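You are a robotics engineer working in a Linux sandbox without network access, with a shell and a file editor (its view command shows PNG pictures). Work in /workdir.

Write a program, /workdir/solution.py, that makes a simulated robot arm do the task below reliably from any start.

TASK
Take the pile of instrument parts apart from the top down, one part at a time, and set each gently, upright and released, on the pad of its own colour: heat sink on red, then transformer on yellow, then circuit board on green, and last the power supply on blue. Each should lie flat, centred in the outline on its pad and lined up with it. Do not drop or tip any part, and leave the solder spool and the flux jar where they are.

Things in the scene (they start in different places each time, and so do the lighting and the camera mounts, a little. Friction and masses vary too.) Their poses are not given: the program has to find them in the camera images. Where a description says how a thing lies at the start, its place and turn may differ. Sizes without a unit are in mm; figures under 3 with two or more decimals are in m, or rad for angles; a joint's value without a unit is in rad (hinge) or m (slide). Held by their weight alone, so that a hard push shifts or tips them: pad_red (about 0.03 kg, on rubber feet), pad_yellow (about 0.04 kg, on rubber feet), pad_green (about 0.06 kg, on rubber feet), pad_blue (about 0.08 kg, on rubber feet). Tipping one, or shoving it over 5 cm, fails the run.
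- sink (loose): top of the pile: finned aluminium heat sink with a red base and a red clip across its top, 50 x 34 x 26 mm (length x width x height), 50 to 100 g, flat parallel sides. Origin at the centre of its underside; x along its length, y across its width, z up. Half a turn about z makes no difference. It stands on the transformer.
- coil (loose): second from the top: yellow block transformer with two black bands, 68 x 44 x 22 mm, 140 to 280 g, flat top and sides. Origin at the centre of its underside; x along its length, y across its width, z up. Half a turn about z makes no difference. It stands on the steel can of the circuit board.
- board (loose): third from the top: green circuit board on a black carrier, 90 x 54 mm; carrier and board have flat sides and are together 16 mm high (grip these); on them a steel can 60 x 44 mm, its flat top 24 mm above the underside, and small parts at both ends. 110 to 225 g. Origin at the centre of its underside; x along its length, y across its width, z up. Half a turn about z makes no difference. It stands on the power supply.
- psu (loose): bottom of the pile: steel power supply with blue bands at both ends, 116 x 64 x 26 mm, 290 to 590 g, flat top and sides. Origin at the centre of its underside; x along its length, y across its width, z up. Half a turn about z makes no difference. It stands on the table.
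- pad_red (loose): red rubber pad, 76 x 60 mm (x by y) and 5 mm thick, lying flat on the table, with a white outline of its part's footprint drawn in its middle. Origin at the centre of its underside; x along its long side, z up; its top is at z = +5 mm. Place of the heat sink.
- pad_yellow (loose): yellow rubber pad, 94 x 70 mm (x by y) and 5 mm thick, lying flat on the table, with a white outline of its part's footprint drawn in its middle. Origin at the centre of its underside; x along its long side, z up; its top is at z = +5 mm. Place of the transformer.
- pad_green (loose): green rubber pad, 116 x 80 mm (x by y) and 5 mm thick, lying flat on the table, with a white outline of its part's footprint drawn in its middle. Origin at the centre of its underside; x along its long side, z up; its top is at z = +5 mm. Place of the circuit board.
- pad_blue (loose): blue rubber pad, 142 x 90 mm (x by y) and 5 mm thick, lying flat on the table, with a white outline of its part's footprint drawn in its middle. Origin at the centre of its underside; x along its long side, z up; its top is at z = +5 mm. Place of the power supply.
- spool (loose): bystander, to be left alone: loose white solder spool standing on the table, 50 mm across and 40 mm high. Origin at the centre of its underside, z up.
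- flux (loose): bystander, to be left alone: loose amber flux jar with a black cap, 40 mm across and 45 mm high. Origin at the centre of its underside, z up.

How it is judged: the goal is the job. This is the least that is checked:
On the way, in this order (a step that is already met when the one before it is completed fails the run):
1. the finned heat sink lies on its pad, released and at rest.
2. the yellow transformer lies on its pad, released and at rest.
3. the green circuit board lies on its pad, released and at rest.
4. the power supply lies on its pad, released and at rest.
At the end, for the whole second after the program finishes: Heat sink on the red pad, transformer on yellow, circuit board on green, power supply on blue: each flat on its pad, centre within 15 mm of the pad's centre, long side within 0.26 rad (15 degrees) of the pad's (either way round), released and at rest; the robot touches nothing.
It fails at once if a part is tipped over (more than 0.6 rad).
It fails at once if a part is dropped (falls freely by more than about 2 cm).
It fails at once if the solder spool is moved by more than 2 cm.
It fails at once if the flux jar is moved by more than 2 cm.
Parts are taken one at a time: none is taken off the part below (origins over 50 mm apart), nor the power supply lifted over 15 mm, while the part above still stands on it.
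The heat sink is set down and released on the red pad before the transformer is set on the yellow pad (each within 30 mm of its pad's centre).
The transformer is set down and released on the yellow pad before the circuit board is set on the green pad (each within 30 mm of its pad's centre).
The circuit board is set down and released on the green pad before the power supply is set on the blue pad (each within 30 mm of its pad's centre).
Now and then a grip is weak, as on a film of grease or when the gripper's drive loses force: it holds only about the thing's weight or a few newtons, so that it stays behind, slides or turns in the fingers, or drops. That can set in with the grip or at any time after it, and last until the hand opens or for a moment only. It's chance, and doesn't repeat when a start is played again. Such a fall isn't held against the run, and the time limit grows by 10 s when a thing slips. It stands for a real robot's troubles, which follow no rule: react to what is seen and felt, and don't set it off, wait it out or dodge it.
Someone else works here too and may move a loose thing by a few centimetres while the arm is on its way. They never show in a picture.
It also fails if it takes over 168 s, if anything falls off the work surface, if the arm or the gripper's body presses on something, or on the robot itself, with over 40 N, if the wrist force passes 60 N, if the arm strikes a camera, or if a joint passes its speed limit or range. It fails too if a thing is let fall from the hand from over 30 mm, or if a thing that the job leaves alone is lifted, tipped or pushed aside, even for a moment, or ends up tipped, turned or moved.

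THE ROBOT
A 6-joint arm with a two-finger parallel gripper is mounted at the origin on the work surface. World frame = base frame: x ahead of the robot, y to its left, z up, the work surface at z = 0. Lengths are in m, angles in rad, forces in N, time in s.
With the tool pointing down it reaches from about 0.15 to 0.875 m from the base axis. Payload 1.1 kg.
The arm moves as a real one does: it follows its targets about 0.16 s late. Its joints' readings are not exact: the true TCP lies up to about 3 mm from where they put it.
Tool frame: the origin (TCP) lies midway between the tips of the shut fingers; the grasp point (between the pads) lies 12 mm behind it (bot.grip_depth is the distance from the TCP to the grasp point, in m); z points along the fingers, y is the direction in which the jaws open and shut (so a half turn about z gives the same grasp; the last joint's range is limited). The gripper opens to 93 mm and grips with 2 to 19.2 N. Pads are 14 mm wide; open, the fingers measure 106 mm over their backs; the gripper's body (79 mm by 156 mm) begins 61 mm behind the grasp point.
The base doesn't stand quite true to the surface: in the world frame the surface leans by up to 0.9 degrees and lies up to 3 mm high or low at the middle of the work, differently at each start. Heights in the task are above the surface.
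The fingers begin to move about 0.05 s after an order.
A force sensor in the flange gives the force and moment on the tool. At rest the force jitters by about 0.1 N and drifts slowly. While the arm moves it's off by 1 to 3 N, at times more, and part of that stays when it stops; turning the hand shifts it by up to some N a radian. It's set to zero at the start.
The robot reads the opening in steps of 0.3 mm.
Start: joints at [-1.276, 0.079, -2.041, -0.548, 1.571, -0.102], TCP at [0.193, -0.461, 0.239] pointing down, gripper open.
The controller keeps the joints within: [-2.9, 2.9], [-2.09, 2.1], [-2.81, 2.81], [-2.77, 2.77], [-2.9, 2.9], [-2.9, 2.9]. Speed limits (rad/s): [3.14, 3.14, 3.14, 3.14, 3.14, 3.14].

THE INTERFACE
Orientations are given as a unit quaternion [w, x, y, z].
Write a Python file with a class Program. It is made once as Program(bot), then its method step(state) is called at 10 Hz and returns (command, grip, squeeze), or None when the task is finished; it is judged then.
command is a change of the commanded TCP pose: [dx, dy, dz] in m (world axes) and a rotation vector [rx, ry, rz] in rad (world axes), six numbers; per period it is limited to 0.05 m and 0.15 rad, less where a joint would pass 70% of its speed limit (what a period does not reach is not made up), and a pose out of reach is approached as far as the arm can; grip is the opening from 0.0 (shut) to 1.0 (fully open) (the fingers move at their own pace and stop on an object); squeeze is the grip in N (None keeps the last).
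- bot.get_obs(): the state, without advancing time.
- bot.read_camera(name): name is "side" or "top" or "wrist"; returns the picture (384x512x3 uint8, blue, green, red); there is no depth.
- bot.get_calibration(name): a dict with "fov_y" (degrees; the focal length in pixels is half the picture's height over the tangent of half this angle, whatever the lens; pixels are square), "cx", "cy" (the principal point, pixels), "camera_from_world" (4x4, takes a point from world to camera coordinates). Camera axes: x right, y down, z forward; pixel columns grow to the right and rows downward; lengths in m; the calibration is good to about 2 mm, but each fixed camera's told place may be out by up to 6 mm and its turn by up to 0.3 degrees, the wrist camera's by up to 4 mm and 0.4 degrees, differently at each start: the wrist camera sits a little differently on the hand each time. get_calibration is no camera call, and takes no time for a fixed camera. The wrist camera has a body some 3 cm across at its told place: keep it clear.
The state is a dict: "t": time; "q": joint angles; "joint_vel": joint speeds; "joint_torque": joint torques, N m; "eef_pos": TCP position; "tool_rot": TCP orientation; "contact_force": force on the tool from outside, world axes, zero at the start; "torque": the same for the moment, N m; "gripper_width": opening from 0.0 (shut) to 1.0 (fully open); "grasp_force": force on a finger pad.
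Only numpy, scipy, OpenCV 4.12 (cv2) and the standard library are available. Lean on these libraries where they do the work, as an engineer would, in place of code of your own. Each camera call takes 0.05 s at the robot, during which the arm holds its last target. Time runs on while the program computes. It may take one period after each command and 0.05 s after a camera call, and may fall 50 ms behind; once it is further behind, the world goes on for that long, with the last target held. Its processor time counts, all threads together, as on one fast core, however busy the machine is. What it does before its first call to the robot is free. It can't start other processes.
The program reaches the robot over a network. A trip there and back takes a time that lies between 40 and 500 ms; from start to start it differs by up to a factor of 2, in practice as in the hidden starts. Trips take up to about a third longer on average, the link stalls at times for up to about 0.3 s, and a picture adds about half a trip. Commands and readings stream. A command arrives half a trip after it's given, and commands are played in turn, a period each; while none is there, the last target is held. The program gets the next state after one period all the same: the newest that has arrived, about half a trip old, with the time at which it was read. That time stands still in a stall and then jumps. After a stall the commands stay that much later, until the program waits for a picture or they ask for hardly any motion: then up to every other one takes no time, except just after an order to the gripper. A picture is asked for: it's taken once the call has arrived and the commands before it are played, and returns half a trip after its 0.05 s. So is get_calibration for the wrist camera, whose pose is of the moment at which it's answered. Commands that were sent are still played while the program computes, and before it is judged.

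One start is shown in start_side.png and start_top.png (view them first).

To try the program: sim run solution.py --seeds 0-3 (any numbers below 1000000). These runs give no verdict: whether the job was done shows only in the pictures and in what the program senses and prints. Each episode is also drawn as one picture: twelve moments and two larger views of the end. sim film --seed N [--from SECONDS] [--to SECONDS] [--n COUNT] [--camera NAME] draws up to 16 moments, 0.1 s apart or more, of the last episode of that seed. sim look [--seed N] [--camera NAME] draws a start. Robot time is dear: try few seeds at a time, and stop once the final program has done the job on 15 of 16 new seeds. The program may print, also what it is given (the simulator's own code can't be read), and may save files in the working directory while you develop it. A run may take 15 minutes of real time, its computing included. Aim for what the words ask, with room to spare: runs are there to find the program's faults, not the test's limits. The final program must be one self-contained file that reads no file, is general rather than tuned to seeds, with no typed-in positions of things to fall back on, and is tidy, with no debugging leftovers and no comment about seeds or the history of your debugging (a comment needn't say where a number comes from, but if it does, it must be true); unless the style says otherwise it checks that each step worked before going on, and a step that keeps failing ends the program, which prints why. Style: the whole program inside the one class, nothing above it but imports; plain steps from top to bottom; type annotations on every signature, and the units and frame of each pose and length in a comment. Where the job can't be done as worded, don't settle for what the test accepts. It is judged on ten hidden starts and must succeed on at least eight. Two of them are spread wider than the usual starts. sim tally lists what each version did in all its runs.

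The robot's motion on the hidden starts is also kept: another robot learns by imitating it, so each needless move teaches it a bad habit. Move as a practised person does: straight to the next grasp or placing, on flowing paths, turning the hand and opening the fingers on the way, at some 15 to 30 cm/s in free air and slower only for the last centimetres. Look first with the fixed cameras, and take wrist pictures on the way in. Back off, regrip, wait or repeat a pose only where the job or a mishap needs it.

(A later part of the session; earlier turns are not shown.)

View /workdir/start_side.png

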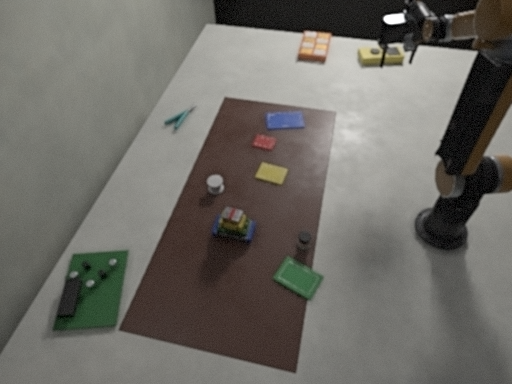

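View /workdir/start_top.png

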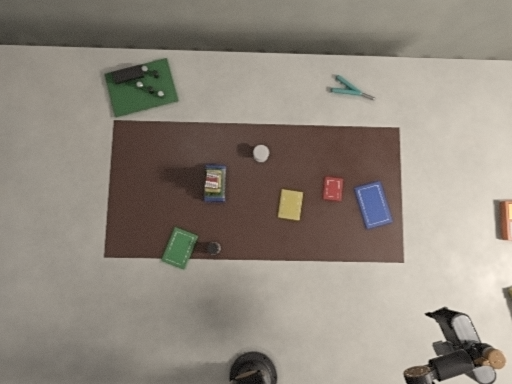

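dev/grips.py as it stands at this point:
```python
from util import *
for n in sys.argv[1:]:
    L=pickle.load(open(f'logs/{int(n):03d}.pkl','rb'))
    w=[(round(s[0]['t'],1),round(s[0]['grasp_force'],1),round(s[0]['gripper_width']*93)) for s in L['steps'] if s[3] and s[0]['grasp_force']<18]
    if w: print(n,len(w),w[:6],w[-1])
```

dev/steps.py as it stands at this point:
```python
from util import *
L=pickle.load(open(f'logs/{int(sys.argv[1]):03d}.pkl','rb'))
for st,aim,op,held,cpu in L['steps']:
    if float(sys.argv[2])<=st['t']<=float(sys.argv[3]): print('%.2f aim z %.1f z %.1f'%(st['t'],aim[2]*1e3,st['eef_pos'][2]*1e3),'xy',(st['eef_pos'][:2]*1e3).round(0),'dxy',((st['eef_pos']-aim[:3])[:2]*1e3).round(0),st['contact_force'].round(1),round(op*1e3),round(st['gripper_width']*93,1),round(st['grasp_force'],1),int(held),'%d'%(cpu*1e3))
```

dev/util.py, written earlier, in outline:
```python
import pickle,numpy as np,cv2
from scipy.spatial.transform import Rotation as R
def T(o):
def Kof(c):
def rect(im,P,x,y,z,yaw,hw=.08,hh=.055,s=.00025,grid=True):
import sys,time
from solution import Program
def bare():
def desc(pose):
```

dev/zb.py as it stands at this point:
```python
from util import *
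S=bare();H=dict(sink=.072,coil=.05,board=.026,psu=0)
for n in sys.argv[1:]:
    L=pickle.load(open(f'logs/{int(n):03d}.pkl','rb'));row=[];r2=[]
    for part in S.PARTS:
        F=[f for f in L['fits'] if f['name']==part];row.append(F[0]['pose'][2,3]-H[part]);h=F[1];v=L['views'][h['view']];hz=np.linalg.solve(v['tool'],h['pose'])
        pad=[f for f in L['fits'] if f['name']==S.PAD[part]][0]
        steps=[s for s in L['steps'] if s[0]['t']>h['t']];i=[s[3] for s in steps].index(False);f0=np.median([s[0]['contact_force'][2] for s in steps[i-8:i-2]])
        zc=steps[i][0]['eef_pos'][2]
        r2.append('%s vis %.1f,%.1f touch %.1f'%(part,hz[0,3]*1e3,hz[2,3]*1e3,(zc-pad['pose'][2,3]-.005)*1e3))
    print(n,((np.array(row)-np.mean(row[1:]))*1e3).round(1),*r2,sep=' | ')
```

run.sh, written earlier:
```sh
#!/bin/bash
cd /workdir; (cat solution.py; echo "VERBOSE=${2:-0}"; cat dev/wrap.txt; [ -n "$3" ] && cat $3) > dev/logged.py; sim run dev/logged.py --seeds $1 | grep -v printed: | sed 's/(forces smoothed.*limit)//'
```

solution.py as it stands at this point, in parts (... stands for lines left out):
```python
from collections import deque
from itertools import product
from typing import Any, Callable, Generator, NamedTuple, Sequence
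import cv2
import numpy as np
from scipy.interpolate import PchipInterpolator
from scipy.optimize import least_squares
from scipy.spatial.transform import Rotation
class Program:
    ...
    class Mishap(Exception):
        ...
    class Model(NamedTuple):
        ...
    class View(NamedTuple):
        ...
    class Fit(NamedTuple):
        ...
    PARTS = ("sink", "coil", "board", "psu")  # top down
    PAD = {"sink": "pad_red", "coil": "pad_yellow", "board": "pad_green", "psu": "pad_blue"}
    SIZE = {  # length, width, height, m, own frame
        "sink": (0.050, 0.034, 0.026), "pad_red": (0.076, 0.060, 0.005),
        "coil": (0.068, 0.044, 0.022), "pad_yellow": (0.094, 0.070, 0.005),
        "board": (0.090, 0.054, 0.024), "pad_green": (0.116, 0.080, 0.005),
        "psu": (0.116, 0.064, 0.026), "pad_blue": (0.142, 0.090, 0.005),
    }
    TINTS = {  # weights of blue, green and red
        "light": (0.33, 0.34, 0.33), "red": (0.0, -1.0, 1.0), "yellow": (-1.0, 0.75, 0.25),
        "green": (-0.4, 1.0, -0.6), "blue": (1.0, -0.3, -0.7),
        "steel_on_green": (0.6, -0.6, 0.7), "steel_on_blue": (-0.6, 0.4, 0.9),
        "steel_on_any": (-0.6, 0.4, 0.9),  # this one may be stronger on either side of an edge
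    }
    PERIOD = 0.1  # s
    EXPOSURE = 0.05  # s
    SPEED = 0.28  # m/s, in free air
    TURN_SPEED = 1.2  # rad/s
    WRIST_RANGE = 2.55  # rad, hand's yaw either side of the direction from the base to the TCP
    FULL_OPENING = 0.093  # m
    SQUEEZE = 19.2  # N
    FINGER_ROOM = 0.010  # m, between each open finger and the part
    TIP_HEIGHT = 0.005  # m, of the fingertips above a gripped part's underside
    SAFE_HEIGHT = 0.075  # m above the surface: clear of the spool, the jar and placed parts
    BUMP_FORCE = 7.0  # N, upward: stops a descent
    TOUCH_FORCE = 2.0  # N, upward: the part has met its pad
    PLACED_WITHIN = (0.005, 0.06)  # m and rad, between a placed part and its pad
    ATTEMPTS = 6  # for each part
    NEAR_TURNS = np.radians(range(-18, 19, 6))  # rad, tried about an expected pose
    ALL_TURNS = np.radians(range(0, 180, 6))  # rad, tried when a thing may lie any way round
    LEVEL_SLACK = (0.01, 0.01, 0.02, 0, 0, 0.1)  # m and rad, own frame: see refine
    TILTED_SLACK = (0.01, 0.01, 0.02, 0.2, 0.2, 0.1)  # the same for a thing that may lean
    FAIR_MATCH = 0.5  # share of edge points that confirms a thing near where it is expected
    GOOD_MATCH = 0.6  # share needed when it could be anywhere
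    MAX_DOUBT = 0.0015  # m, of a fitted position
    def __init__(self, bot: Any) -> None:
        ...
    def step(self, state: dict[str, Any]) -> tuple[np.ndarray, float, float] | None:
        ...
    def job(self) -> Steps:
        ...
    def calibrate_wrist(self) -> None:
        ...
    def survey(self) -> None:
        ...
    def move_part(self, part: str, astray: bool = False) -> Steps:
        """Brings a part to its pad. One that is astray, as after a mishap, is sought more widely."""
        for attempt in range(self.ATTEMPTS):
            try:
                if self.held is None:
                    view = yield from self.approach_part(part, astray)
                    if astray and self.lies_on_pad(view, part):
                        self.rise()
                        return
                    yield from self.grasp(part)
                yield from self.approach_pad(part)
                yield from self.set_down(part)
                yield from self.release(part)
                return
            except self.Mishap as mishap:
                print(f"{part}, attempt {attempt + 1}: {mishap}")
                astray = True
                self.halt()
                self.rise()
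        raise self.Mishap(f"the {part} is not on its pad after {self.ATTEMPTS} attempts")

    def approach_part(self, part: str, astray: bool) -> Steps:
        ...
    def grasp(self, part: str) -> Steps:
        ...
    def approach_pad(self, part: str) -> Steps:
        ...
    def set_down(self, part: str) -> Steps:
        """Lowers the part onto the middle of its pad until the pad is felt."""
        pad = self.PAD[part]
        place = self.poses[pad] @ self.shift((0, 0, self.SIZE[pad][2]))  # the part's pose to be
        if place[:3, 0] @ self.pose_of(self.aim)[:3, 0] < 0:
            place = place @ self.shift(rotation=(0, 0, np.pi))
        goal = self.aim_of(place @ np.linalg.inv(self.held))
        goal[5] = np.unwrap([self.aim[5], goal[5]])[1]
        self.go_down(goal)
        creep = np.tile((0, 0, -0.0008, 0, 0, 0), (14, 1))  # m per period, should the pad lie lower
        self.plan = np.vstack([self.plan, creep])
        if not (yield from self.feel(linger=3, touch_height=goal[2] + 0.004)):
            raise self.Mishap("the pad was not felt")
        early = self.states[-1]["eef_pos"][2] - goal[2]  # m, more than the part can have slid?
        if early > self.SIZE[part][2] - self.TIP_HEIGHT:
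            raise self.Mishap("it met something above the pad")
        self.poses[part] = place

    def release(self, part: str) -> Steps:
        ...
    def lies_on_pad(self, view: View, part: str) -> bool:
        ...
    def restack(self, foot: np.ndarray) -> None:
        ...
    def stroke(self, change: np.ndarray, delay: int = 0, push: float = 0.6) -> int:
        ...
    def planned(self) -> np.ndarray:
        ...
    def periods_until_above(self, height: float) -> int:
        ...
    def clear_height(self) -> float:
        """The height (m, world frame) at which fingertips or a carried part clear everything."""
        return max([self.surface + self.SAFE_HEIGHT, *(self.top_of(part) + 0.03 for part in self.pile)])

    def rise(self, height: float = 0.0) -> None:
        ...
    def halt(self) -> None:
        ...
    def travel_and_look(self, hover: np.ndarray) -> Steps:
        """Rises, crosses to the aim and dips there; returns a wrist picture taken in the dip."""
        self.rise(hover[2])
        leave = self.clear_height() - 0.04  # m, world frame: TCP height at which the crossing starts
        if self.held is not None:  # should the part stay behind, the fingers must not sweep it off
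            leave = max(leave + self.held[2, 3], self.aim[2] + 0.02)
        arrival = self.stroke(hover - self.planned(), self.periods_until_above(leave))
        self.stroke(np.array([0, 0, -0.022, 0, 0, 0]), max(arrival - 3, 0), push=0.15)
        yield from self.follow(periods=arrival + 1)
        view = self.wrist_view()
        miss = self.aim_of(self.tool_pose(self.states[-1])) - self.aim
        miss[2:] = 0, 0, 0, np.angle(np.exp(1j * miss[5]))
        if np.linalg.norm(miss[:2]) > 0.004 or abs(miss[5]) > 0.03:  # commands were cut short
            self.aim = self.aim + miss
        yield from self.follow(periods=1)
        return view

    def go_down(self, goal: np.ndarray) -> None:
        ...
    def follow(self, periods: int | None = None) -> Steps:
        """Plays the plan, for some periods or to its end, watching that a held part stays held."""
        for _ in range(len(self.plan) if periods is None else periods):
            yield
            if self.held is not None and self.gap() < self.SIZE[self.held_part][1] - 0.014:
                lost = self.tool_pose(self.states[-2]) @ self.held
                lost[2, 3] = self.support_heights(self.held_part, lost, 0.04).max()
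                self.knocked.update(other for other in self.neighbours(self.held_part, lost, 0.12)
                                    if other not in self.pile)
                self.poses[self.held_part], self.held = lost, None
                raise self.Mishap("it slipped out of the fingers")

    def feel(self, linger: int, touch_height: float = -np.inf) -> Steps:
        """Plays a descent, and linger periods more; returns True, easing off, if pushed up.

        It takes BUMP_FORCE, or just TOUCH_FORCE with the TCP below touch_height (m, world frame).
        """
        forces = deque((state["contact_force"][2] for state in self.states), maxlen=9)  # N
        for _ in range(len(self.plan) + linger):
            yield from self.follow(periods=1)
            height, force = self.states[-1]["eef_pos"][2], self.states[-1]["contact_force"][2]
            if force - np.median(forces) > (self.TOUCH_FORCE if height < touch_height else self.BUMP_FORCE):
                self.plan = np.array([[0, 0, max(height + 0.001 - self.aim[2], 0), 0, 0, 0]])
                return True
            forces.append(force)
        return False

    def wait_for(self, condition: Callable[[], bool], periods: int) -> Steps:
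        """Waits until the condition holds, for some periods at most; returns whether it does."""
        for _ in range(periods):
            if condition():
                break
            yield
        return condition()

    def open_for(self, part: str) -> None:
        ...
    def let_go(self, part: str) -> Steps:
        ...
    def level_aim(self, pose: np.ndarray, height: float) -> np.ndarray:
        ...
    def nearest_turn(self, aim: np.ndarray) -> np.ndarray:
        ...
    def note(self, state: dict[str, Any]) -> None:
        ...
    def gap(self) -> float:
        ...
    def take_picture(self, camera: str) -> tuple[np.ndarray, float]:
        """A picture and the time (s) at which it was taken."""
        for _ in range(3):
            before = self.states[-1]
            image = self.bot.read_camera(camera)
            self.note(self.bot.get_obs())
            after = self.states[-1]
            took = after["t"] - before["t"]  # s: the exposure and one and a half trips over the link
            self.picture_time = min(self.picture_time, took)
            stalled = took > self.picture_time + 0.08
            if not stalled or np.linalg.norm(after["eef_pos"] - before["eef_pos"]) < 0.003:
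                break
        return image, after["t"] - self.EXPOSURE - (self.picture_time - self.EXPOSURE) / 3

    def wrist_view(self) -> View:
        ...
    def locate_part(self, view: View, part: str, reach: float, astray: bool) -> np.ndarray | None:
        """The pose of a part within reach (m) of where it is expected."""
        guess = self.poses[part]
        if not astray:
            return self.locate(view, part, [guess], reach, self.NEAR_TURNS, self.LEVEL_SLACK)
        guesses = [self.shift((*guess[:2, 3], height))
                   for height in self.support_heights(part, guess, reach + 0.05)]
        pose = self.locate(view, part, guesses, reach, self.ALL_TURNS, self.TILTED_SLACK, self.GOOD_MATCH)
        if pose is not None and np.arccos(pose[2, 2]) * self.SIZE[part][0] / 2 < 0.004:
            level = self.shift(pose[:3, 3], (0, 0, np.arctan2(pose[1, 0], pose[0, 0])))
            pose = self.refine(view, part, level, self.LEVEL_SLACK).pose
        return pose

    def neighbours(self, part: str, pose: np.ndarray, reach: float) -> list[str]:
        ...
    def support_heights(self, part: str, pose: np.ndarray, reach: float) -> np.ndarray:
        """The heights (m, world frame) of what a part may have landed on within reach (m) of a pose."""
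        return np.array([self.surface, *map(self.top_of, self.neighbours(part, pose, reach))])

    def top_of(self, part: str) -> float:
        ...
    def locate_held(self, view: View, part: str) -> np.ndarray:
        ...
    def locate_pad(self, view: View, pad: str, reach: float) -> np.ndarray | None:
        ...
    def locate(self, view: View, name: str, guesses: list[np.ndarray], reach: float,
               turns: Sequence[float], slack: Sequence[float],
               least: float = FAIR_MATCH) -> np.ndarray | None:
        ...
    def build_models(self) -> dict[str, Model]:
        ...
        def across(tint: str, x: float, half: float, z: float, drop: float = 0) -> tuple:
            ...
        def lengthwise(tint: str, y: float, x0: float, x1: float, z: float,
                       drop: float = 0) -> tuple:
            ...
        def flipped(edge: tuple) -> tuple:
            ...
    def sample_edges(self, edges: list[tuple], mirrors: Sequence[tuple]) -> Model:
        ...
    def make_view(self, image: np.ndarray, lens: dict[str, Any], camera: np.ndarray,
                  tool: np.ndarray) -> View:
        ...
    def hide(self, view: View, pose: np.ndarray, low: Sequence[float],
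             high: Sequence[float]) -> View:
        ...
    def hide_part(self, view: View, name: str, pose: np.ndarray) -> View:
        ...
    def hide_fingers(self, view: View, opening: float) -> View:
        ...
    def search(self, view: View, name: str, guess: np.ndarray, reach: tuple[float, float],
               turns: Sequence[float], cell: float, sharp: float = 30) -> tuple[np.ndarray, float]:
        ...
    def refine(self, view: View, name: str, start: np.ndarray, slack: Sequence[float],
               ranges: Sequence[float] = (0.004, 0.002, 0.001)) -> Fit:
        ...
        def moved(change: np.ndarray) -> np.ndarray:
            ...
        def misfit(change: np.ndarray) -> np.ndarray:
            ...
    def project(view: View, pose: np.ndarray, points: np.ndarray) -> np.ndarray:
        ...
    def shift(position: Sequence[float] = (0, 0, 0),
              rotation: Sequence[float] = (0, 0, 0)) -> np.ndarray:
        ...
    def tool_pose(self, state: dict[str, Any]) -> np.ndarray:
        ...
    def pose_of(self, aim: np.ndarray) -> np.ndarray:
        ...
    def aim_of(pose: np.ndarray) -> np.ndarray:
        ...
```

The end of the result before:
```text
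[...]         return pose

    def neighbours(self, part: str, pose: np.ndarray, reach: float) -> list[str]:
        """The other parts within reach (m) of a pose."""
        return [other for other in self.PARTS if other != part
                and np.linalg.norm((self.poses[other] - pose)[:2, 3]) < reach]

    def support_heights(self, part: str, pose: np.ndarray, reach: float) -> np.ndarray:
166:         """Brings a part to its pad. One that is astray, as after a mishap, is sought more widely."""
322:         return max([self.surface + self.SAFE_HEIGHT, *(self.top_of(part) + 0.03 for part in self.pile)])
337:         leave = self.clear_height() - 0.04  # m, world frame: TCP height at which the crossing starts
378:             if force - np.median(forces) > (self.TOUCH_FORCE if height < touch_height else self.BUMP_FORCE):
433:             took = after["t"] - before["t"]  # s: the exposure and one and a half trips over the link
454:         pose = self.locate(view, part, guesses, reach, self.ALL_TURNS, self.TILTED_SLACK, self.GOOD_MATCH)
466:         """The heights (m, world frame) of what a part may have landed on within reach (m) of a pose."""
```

```bash
cd /workdir; python3 - <<'E'
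s=open('solution.py').read()
def rep(a,b):
    global s
    assert s.count(a)==1,(s.count(a),a)
    s=s.replace(a,b)
rep('One that is astray, as after a mishap, is sought more widely.','If astray, as after a mishap, it is sought more widely.')
rep("        return max([self.surface + self.SAFE_HEIGHT, *(self.top_of(part) + 0.03 for part in self.pile)])","        over_pile = [self.top_of(part) + 0.03 for part in self.pile]\n        return max([self.surface + self.SAFE_HEIGHT, *over_pile])")
rep("# m, world frame: TCP height at which the crossing starts","# m, world frame: TCP height where the crossing starts")
rep("            if force - np.median(forces) > (self.TOUCH_FORCE if height < touch_height else self.BUMP_FORCE):\n","            limit = self.TOUCH_FORCE if height < touch_height else self.BUMP_FORCE\n            if force - np.median(forces) > limit:\n")
rep("# s: the exposure and one and a half trips over the link","# s: the exposure and 1.5 trips over the link")
rep("self.TILTED_SLACK, self.GOOD_MATCH)","self.TILTED_SLACK,\n                           least=self.GOOD_MATCH)")
rep("        if pose is not None and np.arccos(pose[2, 2]) * self.SIZE[part][0] / 2 < 0.004:\n","        # A lean that lifts an end by under 4 mm can't be told from lying level.\n        if pose is not None and np.hypot(*pose[2, :2]) * self.SIZE[part][0] / 2 < 0.004:\n")
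rep('"""The heights (m, world frame) of what a part may have landed on within reach (m) of a pose."""','"""Heights (m, world frame) that a part may have landed at, within reach (m) of a pose."""')
rep("""        early = self.states[-1]["eef_pos"][2] - goal[2]  # m, more than the part can have slid?
        if early > self.SIZE[part][2] - self.TIP_HEIGHT:
            raise self.Mishap("it met something above the pad")
""","""        early = self.states[-1]["eef_pos"][2] - goal[2]  # m above where the touch was expected
        if early > self.SIZE[part][2] - self.TIP_HEIGHT:  # more than the part can have slid
            raise self.Mishap("it met something above the pad")
        if early < -0.003:  # it slid up the fingers, whose tips must not drag the pad as they open
            self.stroke(np.array([0, 0, 0.002, 0, 0, 0]))
""")
rep("""        miss = self.aim_of(self.tool_pose(self.states[-1])) - self.aim
        miss[2:] = 0, 0, 0, np.angle(np.exp(1j * miss[5]))
        if np.linalg.norm(miss[:2]) > 0.004 or abs(miss[5]) > 0.03:  # commands were cut short
""","""        # The crossing is over by now, so a sideways miss means that commands were cut short.
        miss = self.aim_of(self.tool_pose(self.states[-1])) - self.aim
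        miss[2:] = 0, 0, 0, np.unwrap([0, miss[5]])[1]
        if np.linalg.norm(miss[:2]) > 0.004 or abs(miss[5]) > 0.03:
""")
rep("""                lost = self.tool_pose(self.states[-2]) @ self.held
""","""                lost = self.tool_pose(self.states[-2]) @ self.held  # its pose when last held
""")
rep("""            if self.held is not None and self.gap() <""","""            # The margin lets a board that has slid down to its narrower can count as held.
            if self.held is not None and self.gap() <""")
rep("""            height, force = self.states[-1]["eef_pos"][2], self.states[-1]["contact_force"][2]
""","""            height = self.states[-1]["eef_pos"][2]  # m, world frame
            force = self.states[-1]["contact_force"][2]  # N, upward
""")
open('solution.py','w').write(s)
s=open('dev/wrap.txt').read()
s=s.replace("    def wrist_view(s):","""    def go_down(s, goal):
        if np.linalg.norm((s.aim - s.L['steps'][-2][1])[:2]) > .002: print('RESYNC', s.aim - s.L['steps'][-2][1])
        super().go_down(goal)
    def wrist_view(s):""").replace("if VERBOSE or r is None or","if VERBOSE or r is None or f.match<.7 or")
open('dev/wrap.txt','w').write(s)
E
awk 'length>100{print FNR": "$0}' solution.py; for s in 21 26 31 38 41 47; do dev/run.sh $s | grep -v -e drawn -e '^1 run'; done
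```

```text
seed 21: stopped at 0.18 s: the program stopped with an error, or used up its computing time (0.18 s)
  peaks : {'wrist_N': 0.01, 'joint_speed': 0.0}
    Traceback (most recent call last):
      File "/workdir/dev/logged.py", line 774, in step
        r = super().step(st)
      File "/workdir/dev/logged.py", line 106, in step
        next(self.steps)
        ~~~~^^^^^^^^^^^^
      File "/workdir/dev/logged.py", line 122, in job
        self.calibrate_wrist()
        ~~~~~~~~~~~~~~~~~~~~^^
      File "/workdir/dev/logged.py", line 140, in calibrate_wrist
        fit = self.refine(view, "fingers", told, slack, ranges=(0.006, 0.003, 0.001))
    TypeError: Program.refine() got an unexpected keyword argument 'ranges'
seed 26: stopped at 0.20 s: the program stopped with an error, or used up its computing time (0.2 s)
  peaks : {'wrist_N': 0.01, 'joint_speed': 0.0}
    Traceback (most recent call last):
      File "/workdir/dev/logged.py", line 774, in step
        r = super().step(st)
      File "/workdir/dev/logged.py", line 106, in step
        next(self.steps)
        ~~~~^^^^^^^^^^^^
      File "/workdir/dev/logged.py", line 122, in job
        self.calibrate_wrist()
        ~~~~~~~~~~~~~~~~~~~~^^
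      File "/workdir/dev/logged.py", line 140, in calibrate_wrist
        fit = self.refine(view, "fingers", told, slack, ranges=(0.006, 0.003, 0.001))
    TypeError: Program.refine() got an unexpected keyword argument 'ranges'
seed 31: stopped at 0.26 s: the program stopped with an error, or used up its computing time (0.26 s)
  peaks : {'wrist_N': 0.01, 'joint_speed': 0.0}
    Traceback (most recent call last):
      File "/workdir/dev/logged.py", line 774, in step
        r = super().step(st)
      File "/workdir/dev/logged.py", line 106, in step
        next(self.steps)
        ~~~~^^^^^^^^^^^^
      File "/workdir/dev/logged.py", line 122, in job
        self.calibrate_wrist()
        ~~~~~~~~~~~~~~~~~~~~^^
      File "/workdir/dev/logged.py", line 140, in calibrate_wrist
        fit = self.refine(view, "fingers", told, slack, ranges=(0.006, 0.003, 0.001))
    TypeError: Program.refine() got an unexpected keyword argument 'ranges'
seed 38: stopped at 0.29 s: the program stopped with an error, or used up its computing time (0.29 s)
  peaks : {'wrist_N': 0.05, 'joint_speed': 0.0}
    Traceback (most recent call last):
      File "/workdir/dev/logged.py", line 774, in step
        r = super().step(st)
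      File "/workdir/dev/logged.py", line 106, in step
        next(self.steps)
        ~~~~^^^^^^^^^^^^
      File "/workdir/dev/logged.py", line 122, in job
        self.calibrate_wrist()
        ~~~~~~~~~~~~~~~~~~~~^^
      File "/workdir/dev/logged.py", line 140, in calibrate_wrist
        fit = self.refine(view, "fingers", told, slack, ranges=(0.006, 0.003, 0.001))
    TypeError: Program.refine() got an unexpected keyword argument 'ranges'
seed 41: stopped at 0.28 s: the program stopped with an error, or used up its computing time (0.28 s)
  peaks : {'wrist_N': 0.01, 'joint_speed': 0.0}
    Traceback (most recent call last):
      File "/workdir/dev/logged.py", line 774, in step
        r = super().step(st)
      File "/workdir/dev/logged.py", line 106, in step
        next(self.steps)
        ~~~~^^^^^^^^^^^^
      File "/workdir/dev/logged.py", line 122, in job
        self.calibrate_wrist()
        ~~~~~~~~~~~~~~~~~~~~^^
      File "/workdir/dev/logged.py", line 140, in calibrate_wrist
        fit = self.refine(view, "fingers", told, slack, ranges=(0.006, 0.003, 0.001))
    TypeError: Program.refine() got an unexpected keyword argument 'ranges'
seed 47: stopped at 0.31 s: the program stopped with an error, or used up its computing time (0.31 s)
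  peaks : {'wrist_N': 0.03, 'joint_speed': 0.0}
    Traceback (most recent call last):
      File "/workdir/dev/logged.py", line 774, in step
        r = super().step(st)
      File "/workdir/dev/logged.py", line 106, in step
        next(self.steps)
        ~~~~^^^^^^^^^^^^
      File "/workdir/dev/logged.py", line 122, in job
        self.calibrate_wrist()
        ~~~~~~~~~~~~~~~~~~~~^^
      File "/workdir/dev/logged.py", line 140, in calibrate_wrist
        fit = self.refine(view, "fingers", told, slack, ranges=(0.006, 0.003, 0.001))
    TypeError: Program.refine() got an unexpected keyword argument 'ranges'
```

```bash
cd /workdir; sed -i 's/slack, \*a)/slack, *a, **k)/; s/def refine(s, \*a):/def refine(s, *a, **k):/; s/super().refine(\*a)/super().refine(*a, **k)/' dev/wrap.txt; dev/run.sh 21 | tee /tmp/o | grep -v -e drawn -e '^1 run'; grep -q Traceback /tmp/o || for s in 26 31 38 41 47; do dev/run.sh $s | grep -v -e drawn -e '^1 run'; done
```

```text
seed 21: ran (37.01 s, 0.42 s of it while the program computed)
  peaks : {'wrist_N': 8.47, 'joint_speed': 0.41}
    12.0 placed? sink True [-0.  -0.1  4.6] yaw 0.0
    20.7 placed? coil True [0.5 1.2 5.1] yaw 0.2
    27.6 placed? board True [1.5 0.4 4.8] yaw 0.1
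    35.1 placed? psu True [-1.4 -0.8  4.3] yaw -0.2
    All four parts lie on their pads.
    /workdir/logs/014.pkl
seed 26: ran (40.75 s, 0.5 s of it while the program computed)
  peaks : {'wrist_N': 6.18, 'joint_speed': 0.27}
    12.4 placed? sink True [ 1.4 -1.6  4.9] yaw 0.1
    21.4 placed? coil True [-1.5 -1.5  5.4] yaw 0.1
    30.2 placed? board True [-1.1  0.1  4.8] yaw 0.0
    38.9 placed? psu True [-1.2 -1.   5.3] yaw 0.2
    All four parts lie on their pads.
    /workdir/logs/015.pkl
seed 31: ran (42.77 s, 0.47 s of it while the program computed)
  peaks : {'wrist_N': 10.36, 'joint_speed': 0.54}; upsets: ['pad_red was moved 18 mm at 5.4 s']
      6.7 pad_red    ok m1.00 d0.16  delta [-1.4 22.   0. ] yaw 0.3 pitch 0.0
    8.5 placed? sink True [ 1.  -0.6  5.4] yaw 0.6
    18.5 placed? coil True [-0.3 -1.5  5.1] yaw 0.2
    board, attempt 1: it slipped out of the fingers
    24.6 placed? board False [-385.4 -560.8   18.9] yaw 58.7
    31.4 placed? board True [2.4 0.1 4.8] yaw 0.1
    40.9 placed? psu True [-1.7 -0.6  5.2] yaw -0.5
    All four parts lie on their pads.
    /workdir/logs/016.pkl
seed 38: ran (42.48 s, 0.43 s of it while the program computed)
  peaks : {'wrist_N': 7.94, 'joint_speed': 0.53}; upsets: ['pad_red was moved 34 mm at 5.0 s']
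      6.5 pad_red    ok m1.00 d0.17  delta [ -8.4 -32.7   2.5] yaw 1.4 pitch 0.0
    9.2 placed? sink True [ 0.2 -0.2  4.3] yaw -0.3
      19.5 HELD coil [-1.  -0.   9.1] pitch -0.0 m 0.67 best 0.67
    21.1 placed? coil True [1.4 1.3 4. ] yaw -0.1
    30.9 placed? board True [-1.3 -0.9  4.4] yaw 0.1
    40.6 placed? psu True [ 1.9 -0.3  5.1] yaw -0.1
    All four parts lie on their pads.
    /workdir/logs/017.pkl
seed 41: ran (36.83 s, 0.45 s of it while the program computed)
  peaks : {'wrist_N': 8.54, 'joint_speed': 0.5}; upsets: ['pad_red was moved 15 mm at 1.7 s']
    9.8 placed? sink True [-1.3 -0.1  4.5] yaw 0.1
    18.5 placed? coil True [1.2 0.2 4.6] yaw 0.3
    26.2 placed? board True [ 1.3 -1.   5. ] yaw -0.4
    34.9 placed? psu True [1.3 1.3 4.5] yaw 0.1
    All four parts lie on their pads.
    /workdir/logs/018.pkl
seed 47: ran (38.99 s, 0.42 s of it while the program computed)
  peaks : {'wrist_N': 15.77, 'joint_speed': 0.27}
    10.5 placed? sink True [ 0.1 -0.9  4.2] yaw -0.0
      18.4 coil       ok m0.69 d0.20  delta [ 1.1 -0.1 -0.6] yaw 0.1 pitch 0.0
    18.5 placed? coil True [1.1 0.8 4.5] yaw 0.2
    27.6 placed? board True [ 3.  -0.4  4.6] yaw -0.2
    37.1 placed? psu True [ 0.7 -1.6  5.6] yaw 0.1
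    All four parts lie on their pads.
    /workdir/logs/019.pkl
```

```bash
cd /workdir; python3 dev/grips.py $(seq 14 19); python3 dev/steps.py 16 22.2 26.2; python3 - <<'E'
import sys;sys.path.insert(0,'dev')
from util import *
L=pickle.load(open('logs/019.pkl','rb'));print([(round(s[0]['t'],1),round(s[0]['contact_force'][2],1)) for s in L['steps'] if s[0]['contact_force'][2]>5])
E
sim film --seed 31 --from 22.6 --to 25 --n 12 --camera wrist
```

```text
16 4 [(23.3, 10.5, 54), (23.4, 9.6, 54), (23.4, 9.6, 54), (23.6, 9.6, 44)] (23.6, 9.6, 44)
17 41 [(4.0, 14.9, 34), (4.1, 14.7, 34), (4.2, 14.7, 34), (4.3, 14.7, 34), (4.4, 14.7, 34), (4.5, 14.7, 34)] (8.2, 14.7, 34)
22.24 aim z 30.0 z 66.6 xy [ 320. -347.] dxy [ 1. -0.] [-5.8 -4.1 -0. ] 74 73.9 0.0 0 0
22.36 aim z 24.9 z 57.0 xy [ 320. -347.] dxy [ 0. -0.] [-6.3 -3.1  0. ] 74 73.9 0.0 0 0
22.46 aim z 24.3 z 46.0 xy [ 320. -347.] dxy [ 0. -0.] [-6.5 -4.6  0.6] 74 73.9 0.0 0 1
22.56 aim z 24.3 z 35.1 xy [ 319. -347.] dxy [-0.  0.] [-6.3 -3.2 -0.5] 74 73.9 0.0 0 0
22.65 aim z 24.3 z 27.9 xy [ 319. -346.] dxy [-0.  0.] [-6.2 -4.1 -0.6] 74 73.9 0.0 0 0
22.76 aim z 24.3 z 24.5 xy [ 319. -346.] dxy [-0.  1.] [-5.3 -3.7 -0. ] 0 73.9 0.0 0 1
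22.86 aim z 24.3 z 24.2 xy [ 319. -347.] dxy [-0.  0.] [-5.6 -3.9  0.1] 0 73.9 0.0 0 0
22.95 aim z 24.3 z 24.3 xy [ 319. -347.] dxy [-0.  0.] [-5.6 -4.   0.3] 0 69.3 0.0 0 0
23.06 aim z 25.5 z 24.3 xy [ 319. -347.] dxy [0. 0.] [-6.4 -3.5  1.2] 0 53.9 19.2 1 0
23.14 aim z 33.9 z 24.3 xy [ 319. -347.] dxy [ 0. -0.] [-6.3 -3.4  1.8] 0 53.9 19.2 1 1
23.26 aim z 48.8 z 24.3 xy [ 319. -347.] dxy [ 0. -0.] [-5.5 -4.2  0.6] 0 53.9 10.5 1 0
23.36 aim z 63.8 z 24.3 xy [ 319. -346.] dxy [-0. -1.] [-5.8 -4.7 -0.2] 0 53.9 9.6 1 1
23.45 aim z 72.1 z 27.9 xy [ 319. -346.] dxy [-2. -6.] [-5.3 -4.2 -2. ] 0 53.9 9.6 1 1
23.56 aim z 73.3 z 40.4 xy [ 319. -346.] dxy [ -3. -22.] [-3.1 -3.6 -1.1] 0 43.6 9.6 1 0
23.66 aim z 74.7 z 54.9 xy [ 319. -346.] dxy [ -5. -35.] [-5.2 -3.9 -0.3] 74 8.9 0.0 0 0
23.75 aim z 84.0 z 66.1 xy [ 320. -344.] dxy [ -4. -31.] [-5.9 -4.2  0.4] 74 1.4 0.0 0 0
23.86 aim z 97.6 z 71.9 xy [ 321. -333.] dxy [-1. -7.] [-6.  -4.5 -0.1] 74 6.8 0.0 0 0
23.94 aim z 106.7 z 73.4 xy [ 322. -321.] dxy [ 2. 16.] [-6.4 -3.1 -1.2] 74 27.9 0.0 0 0
24.06 aim z 106.3 z 79.4 xy [ 323. -314.] dxy [ 4. 31.] [-5.7 -3.6  0.7] 74 61.7 0.0 0 0
24.16 aim z 102.5 z 89.6 xy [ 322. -319.] dxy [ 3. 27.] [-5.9 -3.2  0.5] 74 72.5 0.0 0 1
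24.26 aim z 97.3 z 100.5 xy [ 322. -331.] dxy [ 2. 16.] [-5.3 -3.7  0. ] 74 73.9 0.0 0 0
24.35 aim z 92.1 z 105.2 xy [ 320. -339.] dxy [1. 7.] [-6.5 -5.5  0.4] 74 73.9 0.0 0 8
24.65 aim z 87.7 z 97.3 xy [ 319. -346.] dxy [1. 0.] [-6.1 -3.8  0.4] 74 73.9 0.0 0 182
24.75 aim z 81.0 z 96.7 xy [ 319. -346.] dxy [ 7. -1.] [-5.7 -4.2  0.5] 74 73.9 0.0 0 0
24.85 aim z 70.0 z 94.1 xy [ 320. -347.] dxy [ 9. -2.] [-5.8 -4.3  0. ] 74 73.9 0.0 0 0
24.95 aim z 55.1 z 89.1 xy [ 318. -347.] dxy [ 7. -1.] [-5.9 -4.5 -0.1] 74 73.9 0.0 0 0
25.05 aim z 40.2 z 82.7 xy [ 315. -346.] dxy [ 4. -1.] [-6.3 -4.4  0.3] 74 73.9 0.0 0 1
25.15 aim z 29.3 z 73.2 xy [ 312. -346.] dxy [ 1. -1.] [-5.8 -4.7 -0.2] 74 73.9 0.0 0 0
25.24 aim z 24.5 z 61.3 xy [ 312. -346.] dxy [ 1. -1.] [-6.9 -4.4  0.4] 74 73.9 0.0 0 0
25.29 aim z 23.9 z 54.0 xy [ 311. -346.] dxy [ 0. -1.] [-6.1 -4.3  0.2] 74 73.9 0.0 0 1
25.45 aim z 23.9 z 33.4 xy [ 311. -345.] dxy [-0.  0.] [-7.  -4.4 -1.2] 74 73.9 0.0 0 0
25.54 aim z 23.9 z 26.6 xy [ 311. -345.] dxy [-0.  0.] [-5.9 -3.7  0. ] 74 73.9 0.0 0 0
25.65 aim z 23.9 z 24.0 xy [ 311. -345.] dxy [-0.  0.] [-5.8 -4.  -0. ] 0 73.9 0.0 0 0
25.74 aim z 23.9 z 23.9 xy [ 311. -345.] dxy [-0.  0.] [-5.9 -3.8 -0. ] 0 73.9 0.0 0 1
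25.84 aim z 23.9 z 23.9 xy [ 311. -345.] dxy [-0. -0.] [-5.9 -3.9  0.1] 0 65.8 0.0 0 0
25.95 aim z 25.0 z 23.9 xy [ 311. -345.] dxy [0. 0.] [-6.2 -3.3  0.7] 0 53.9 19.2 1 0
26.05 aim z 33.5 z 23.9 xy [ 311. -345.] dxy [ 0. -0.] [-6.1 -3.2  2. ] 0 53.9 19.2 1 0
26.15 aim z 48.6 z 23.9 xy [ 311. -345.] dxy [ 0. -0.] [-6.3 -3.1  2.2] 0 53.9 19.2 1 0
[(18.0, np.float64(6.8)), (26.6, np.float64(7.5)), (26.7, np.float64(8.7)), (26.8, np.float64(11.8)), (26.9, np.float64(15.0))]
picture: /workdir/pics/part_1_31.png
```

View /workdir/pics/part_1_31.png

```bash
cd /workdir; python3 dev/steps.py 19 25.3 27.6; python3 dev/zb.py 14 15 17 18 19; python3 - <<'E'
import sys;sys.path.insert(0,'dev')
from util import *
L=pickle.load(open('logs/016.pkl','rb'))
for f in L['fits']:
    if f['name'] in('board','psu'): print(round(f['t'],1),f['name'],desc(f['pose']),round(f['match'],2),np.linalg.solve(L['views'][f['view']]['tool'],f['pose'])[:3,3]*1e3)
E
```

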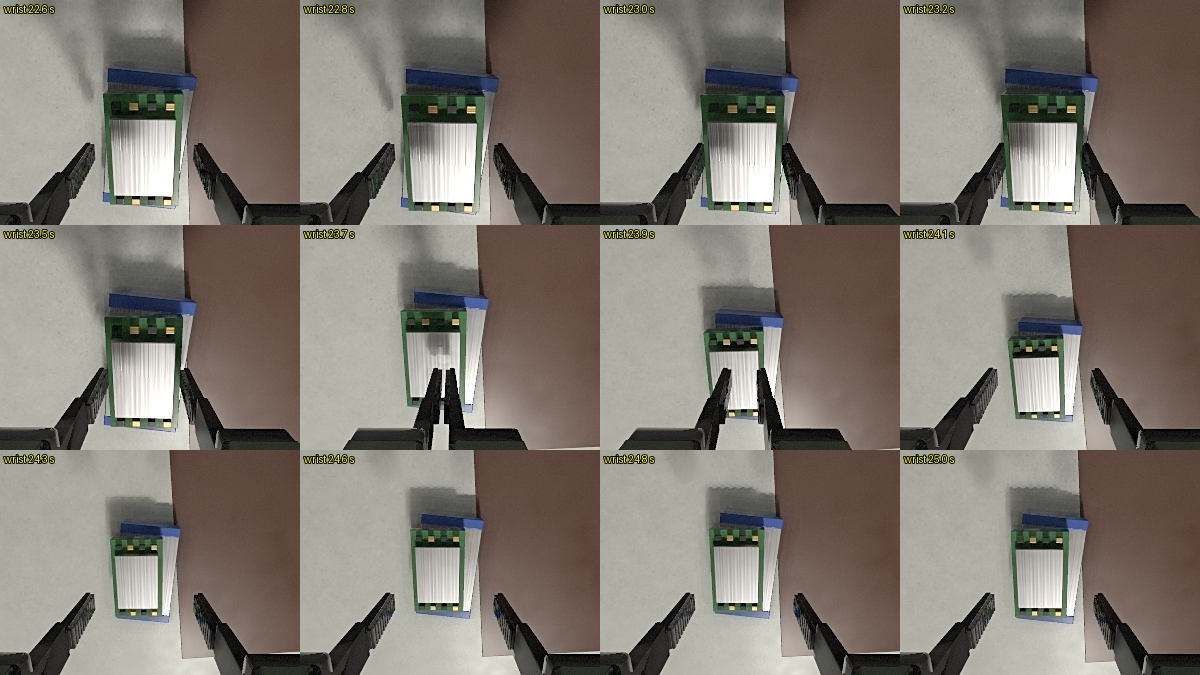

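```text
25.32 aim z 55.8 z 66.0 xy [497.  15.] dxy [-1.  2.] [ 3.4  2.4 -1.7] 0 53.6 19.2 1 55
25.44 aim z 48.9 z 64.9 xy [497.  15.] dxy [-1.  4.] [ 3.6  2.8 -1.3] 0 53.6 19.2 1 0
25.54 aim z 38.2 z 62.0 xy [498.  15.] dxy [-1.  3.] [ 3.6  3.6 -1. ] 0 53.6 19.2 1 1
25.64 aim z 25.8 z 57.1 xy [498.  14.] dxy [-1.  2.] [ 4.   2.9 -0.8] 0 53.6 19.2 1 0
25.74 aim z 15.3 z 51.1 xy [499.  12.] dxy [-0.  1.] [ 3.7  2.2 -0.8] 0 53.6 19.2 1 0
25.85 aim z 10.1 z 41.2 xy [499.  11.] dxy [ 0. -0.] [ 3.   3.1 -1. ] 0 53.6 19.2 1 1
25.94 aim z 9.4 z 30.6 xy [499.  11.] dxy [ 0. -0.] [ 4.7  2.2 -1.4] 0 53.6 19.2 1 0
26.04 aim z 8.6 z 19.5 xy [498.  11.] dxy [-0. -0.] [ 3.7  3.6 -1.9] 0 53.6 19.2 1 1
26.15 aim z 7.8 z 11.7 xy [498.  11.] dxy [-1. -0.] [ 3.9  2.2 -1.6] 0 53.6 19.2 1 0
26.24 aim z 7.0 z 9.6 xy [498.  11.] dxy [-0. -0.] [ 3.5  2.4 -1.3] 0 53.6 19.2 1 0
26.30 aim z 6.2 z 9.2 xy [499.  11.] dxy [ 0. -0.] [ 3.3  2.3 -1.7] 0 53.6 19.2 1 0
26.30 aim z 5.4 z 9.2 xy [499.  11.] dxy [ 0. -0.] [ 3.3  2.3 -1.7] 0 53.6 19.2 1 1
26.30 aim z 4.6 z 9.2 xy [499.  11.] dxy [ 0. -0.] [ 3.3  2.3 -1.7] 0 53.6 19.2 1 0
26.63 aim z 9.6 z 8.6 xy [500.  11.] dxy [ 2. -0.] [1.3 2.8 7.5] 74 53.6 19.2 0 0
26.74 aim z 9.6 z 8.6 xy [501.  11.] dxy [ 2. -0.] [1.1 2.8 8.7] 74 53.6 19.2 0 0
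26.84 aim z 9.6 z 8.6 xy [501.  11.] dxy [ 2. -0.] [ 0.   2.9 11.8] 74 53.6 19.2 0 0
26.93 aim z 9.6 z 8.5 xy [502.  11.] dxy [ 3. -0.] [-0.8  2.7 15. ] 74 53.6 19.2 0 0
27.03 aim z 10.6 z 6.9 xy [501.  11.] dxy [ 2. -0.] [ 3.9  2.4 -1. ] 74 65.5 0.0 0 6
27.47 aim z 17.9 z 9.1 xy [499.  11.] dxy [ 0. -0.] [ 4.   2.8 -0.8] 74 73.9 0.0 0 22
27.59 aim z 32.4 z 9.3 xy [499.  11.] dxy [ 0. -0.] [ 4.1  2.5 -0.7] 84 73.9 0.0 0 39
14 | [-0.3 -0.1  0.5 -0.4] | sink vis -0.2,4.8 touch 5.0 | coil vis 0.9,3.6 touch 3.6 | board vis 0.4,4.4 touch 5.1 | psu vis 0.6,4.5 touch 3.9
15 | [-0.7 -0.4  0.3  0.1] | sink vis -1.1,6.6 touch 5.5 | coil vis 0.4,3.5 touch 3.2 | board vis 1.4,3.4 touch 3.0 | psu vis -0.4,4.3 touch 4.6
17 | [-1.8  0.5  0.8 -1.2] | sink vis -2.2,6.4 touch 4.1 | coil vis -1.0,9.1 touch 9.9 | board vis 0.1,6.3 touch 4.6 | psu vis 0.1,4.6 touch 3.4
18 | [ 0.8  0.9 -1.7  0.8] | sink vis 0.6,5.6 touch 5.4 | coil vis 0.9,5.1 touch 4.4 | board vis 0.8,1.4 touch 1.5 | psu vis 0.3,4.6 touch 4.7
19 | [-0.5 -1.2  1.   0.1] | sink vis 0.7,5.8 touch 5.9 | coil vis 0.8,2.9 touch 2.8 | board vis -0.2,5.6 touch 4.8 | psu vis 0.1,4.8 touch 5.0
21.9 board   319.4  -346.8   19.3 yaw   84.7 tilt  0.0  0.0 1.0 [-2.2864 -2.3092 67.4576]
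24.6 board   311.5  -345.6   18.5 yaw   84.8 tilt  0.9 -1.6 1.0 [-2.4059 -7.9789 85.8142]
29.5 board   405.1   322.7   66.4 yaw   26.2 tilt -0.2  0.0 0.92 [0.6465 0.     2.9221]
31.3 board   405.1   329.9    4.9 yaw   24.5 tilt  0.0  0.0 1.0 [ 1.9275 -0.1399  3.0199]
34.8 psu   319.9  -347.6   -7.0 yaw   79.0 tilt  0.0  0.0 0.91 [-3.7338 -0.0925 72.615 ]
39.2 psu   496.8    18.9   59.5 yaw  -17.0 tilt -0.0 -0.0 0.81 [-0.2309 -0.      3.4461]
40.8 psu   501.8    17.4    5.0 yaw  -16.7 tilt  0.0  0.0 0.93 [0.1929 0.094  3.727 ]
```

```bash
cd /workdir; python3 - <<'E'
s=open('solution.py').read()
def rep(a,b):
    global s
    assert s.count(a)==1,(s.count(a),a)
    s=s.replace(a,b)
def between(a,b,new):
    global s
    i=s.index(a);j=s.index(b,i);s=s[:i]+new+s[j:]
between("        creep = np.tile","            raise self.Mishap(\"the pad was not felt","        if not (yield from self.feel(linger=18, creep=0.0008, touch_height=goal[2] + 0.004)):\n")
between("    def feel","    def wait_for",'''    def feel(self, linger: int, creep: float = 0.0, touch_height: float = -np.inf) -> Steps:
        """Plays a descent, and linger periods more; returns True, easing off, if pushed up.

        While it lingers the hand sinks by creep (m) for each fresh reading. The push must pass
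        BUMP_FORCE, or just TOUCH_FORCE with the TCP below touch_height (m, world frame).
        """
        forces = deque((state["contact_force"][2] for state in self.states), maxlen=9)  # N
        for _ in range(len(self.plan) + linger):
            earlier = self.states[-1]
            yield from self.follow(periods=1)
            if self.states[-1] is earlier:
                continue
            height = self.states[-1]["eef_pos"][2]  # m, world frame
            force = self.states[-1]["contact_force"][2]  # N, upward
            limit = self.TOUCH_FORCE if height < touch_height else self.BUMP_FORCE
            if force - np.median(forces) > limit:
                self.plan = np.array([[0, 0, max(height + 0.001 - self.aim[2], 0), 0, 0, 0]])
                return True
            forces.append(force)
            if len(self.plan) == 0:
                self.plan = np.array([[0, 0, -creep, 0, 0, 0]])
        return False

''')
rep("TIP_HEIGHT = 0.005 ","TIP_HEIGHT = 0.0055 ")
open('solution.py','w').write(s)
E
md5sum solution.py; sim run solution.py --seeds 100-103 | sed 's/(forces smoothed.*limit)//' | tee final.txt
```

```text
519de2f8157c3d6194217e40c65e76d9  solution.py
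seed 100: ran (35.13 s, 0.52 s of it while the program computed)
  peaks : {'wrist_N': 10.38, 'joint_speed': 0.23}
  printed:
    All four parts lie on their pads.
seed 101: ran (41.22 s, 0.57 s of it while the program computed)
  peaks : {'wrist_N': 7.68, 'joint_speed': 0.24}
  printed:
    psu, attempt 1: it slipped out of the fingers
    All four parts lie on their pads.
seed 102: ran (36.78 s, 0.42 s of it while the program computed)
  peaks : {'wrist_N': 7.37, 'joint_speed': 0.2}; upsets: ['pad_red was moved 26 mm at 7.0 s']
  printed:
    All four parts lie on their pads.
seed 103: ran (36.71 s, 0.89 s of it while the program computed)
  peaks : {'wrist_N': 7.37, 'joint_speed': 0.21}; upsets: ['pad_red was moved 18 mm at 2.2 s']
  printed:
    sink, attempt 1: it slipped out of the fingers
    All four parts lie on their pads.
seed 100 drawn, picture: /workdir/pics/film_47_100.png
seed 101 drawn, picture: /workdir/pics/film_47_101.png
seed 102 drawn, picture: /workdir/pics/film_47_102.png
seed 103 drawn, picture: /workdir/pics/film_47_103.png
4 run
```

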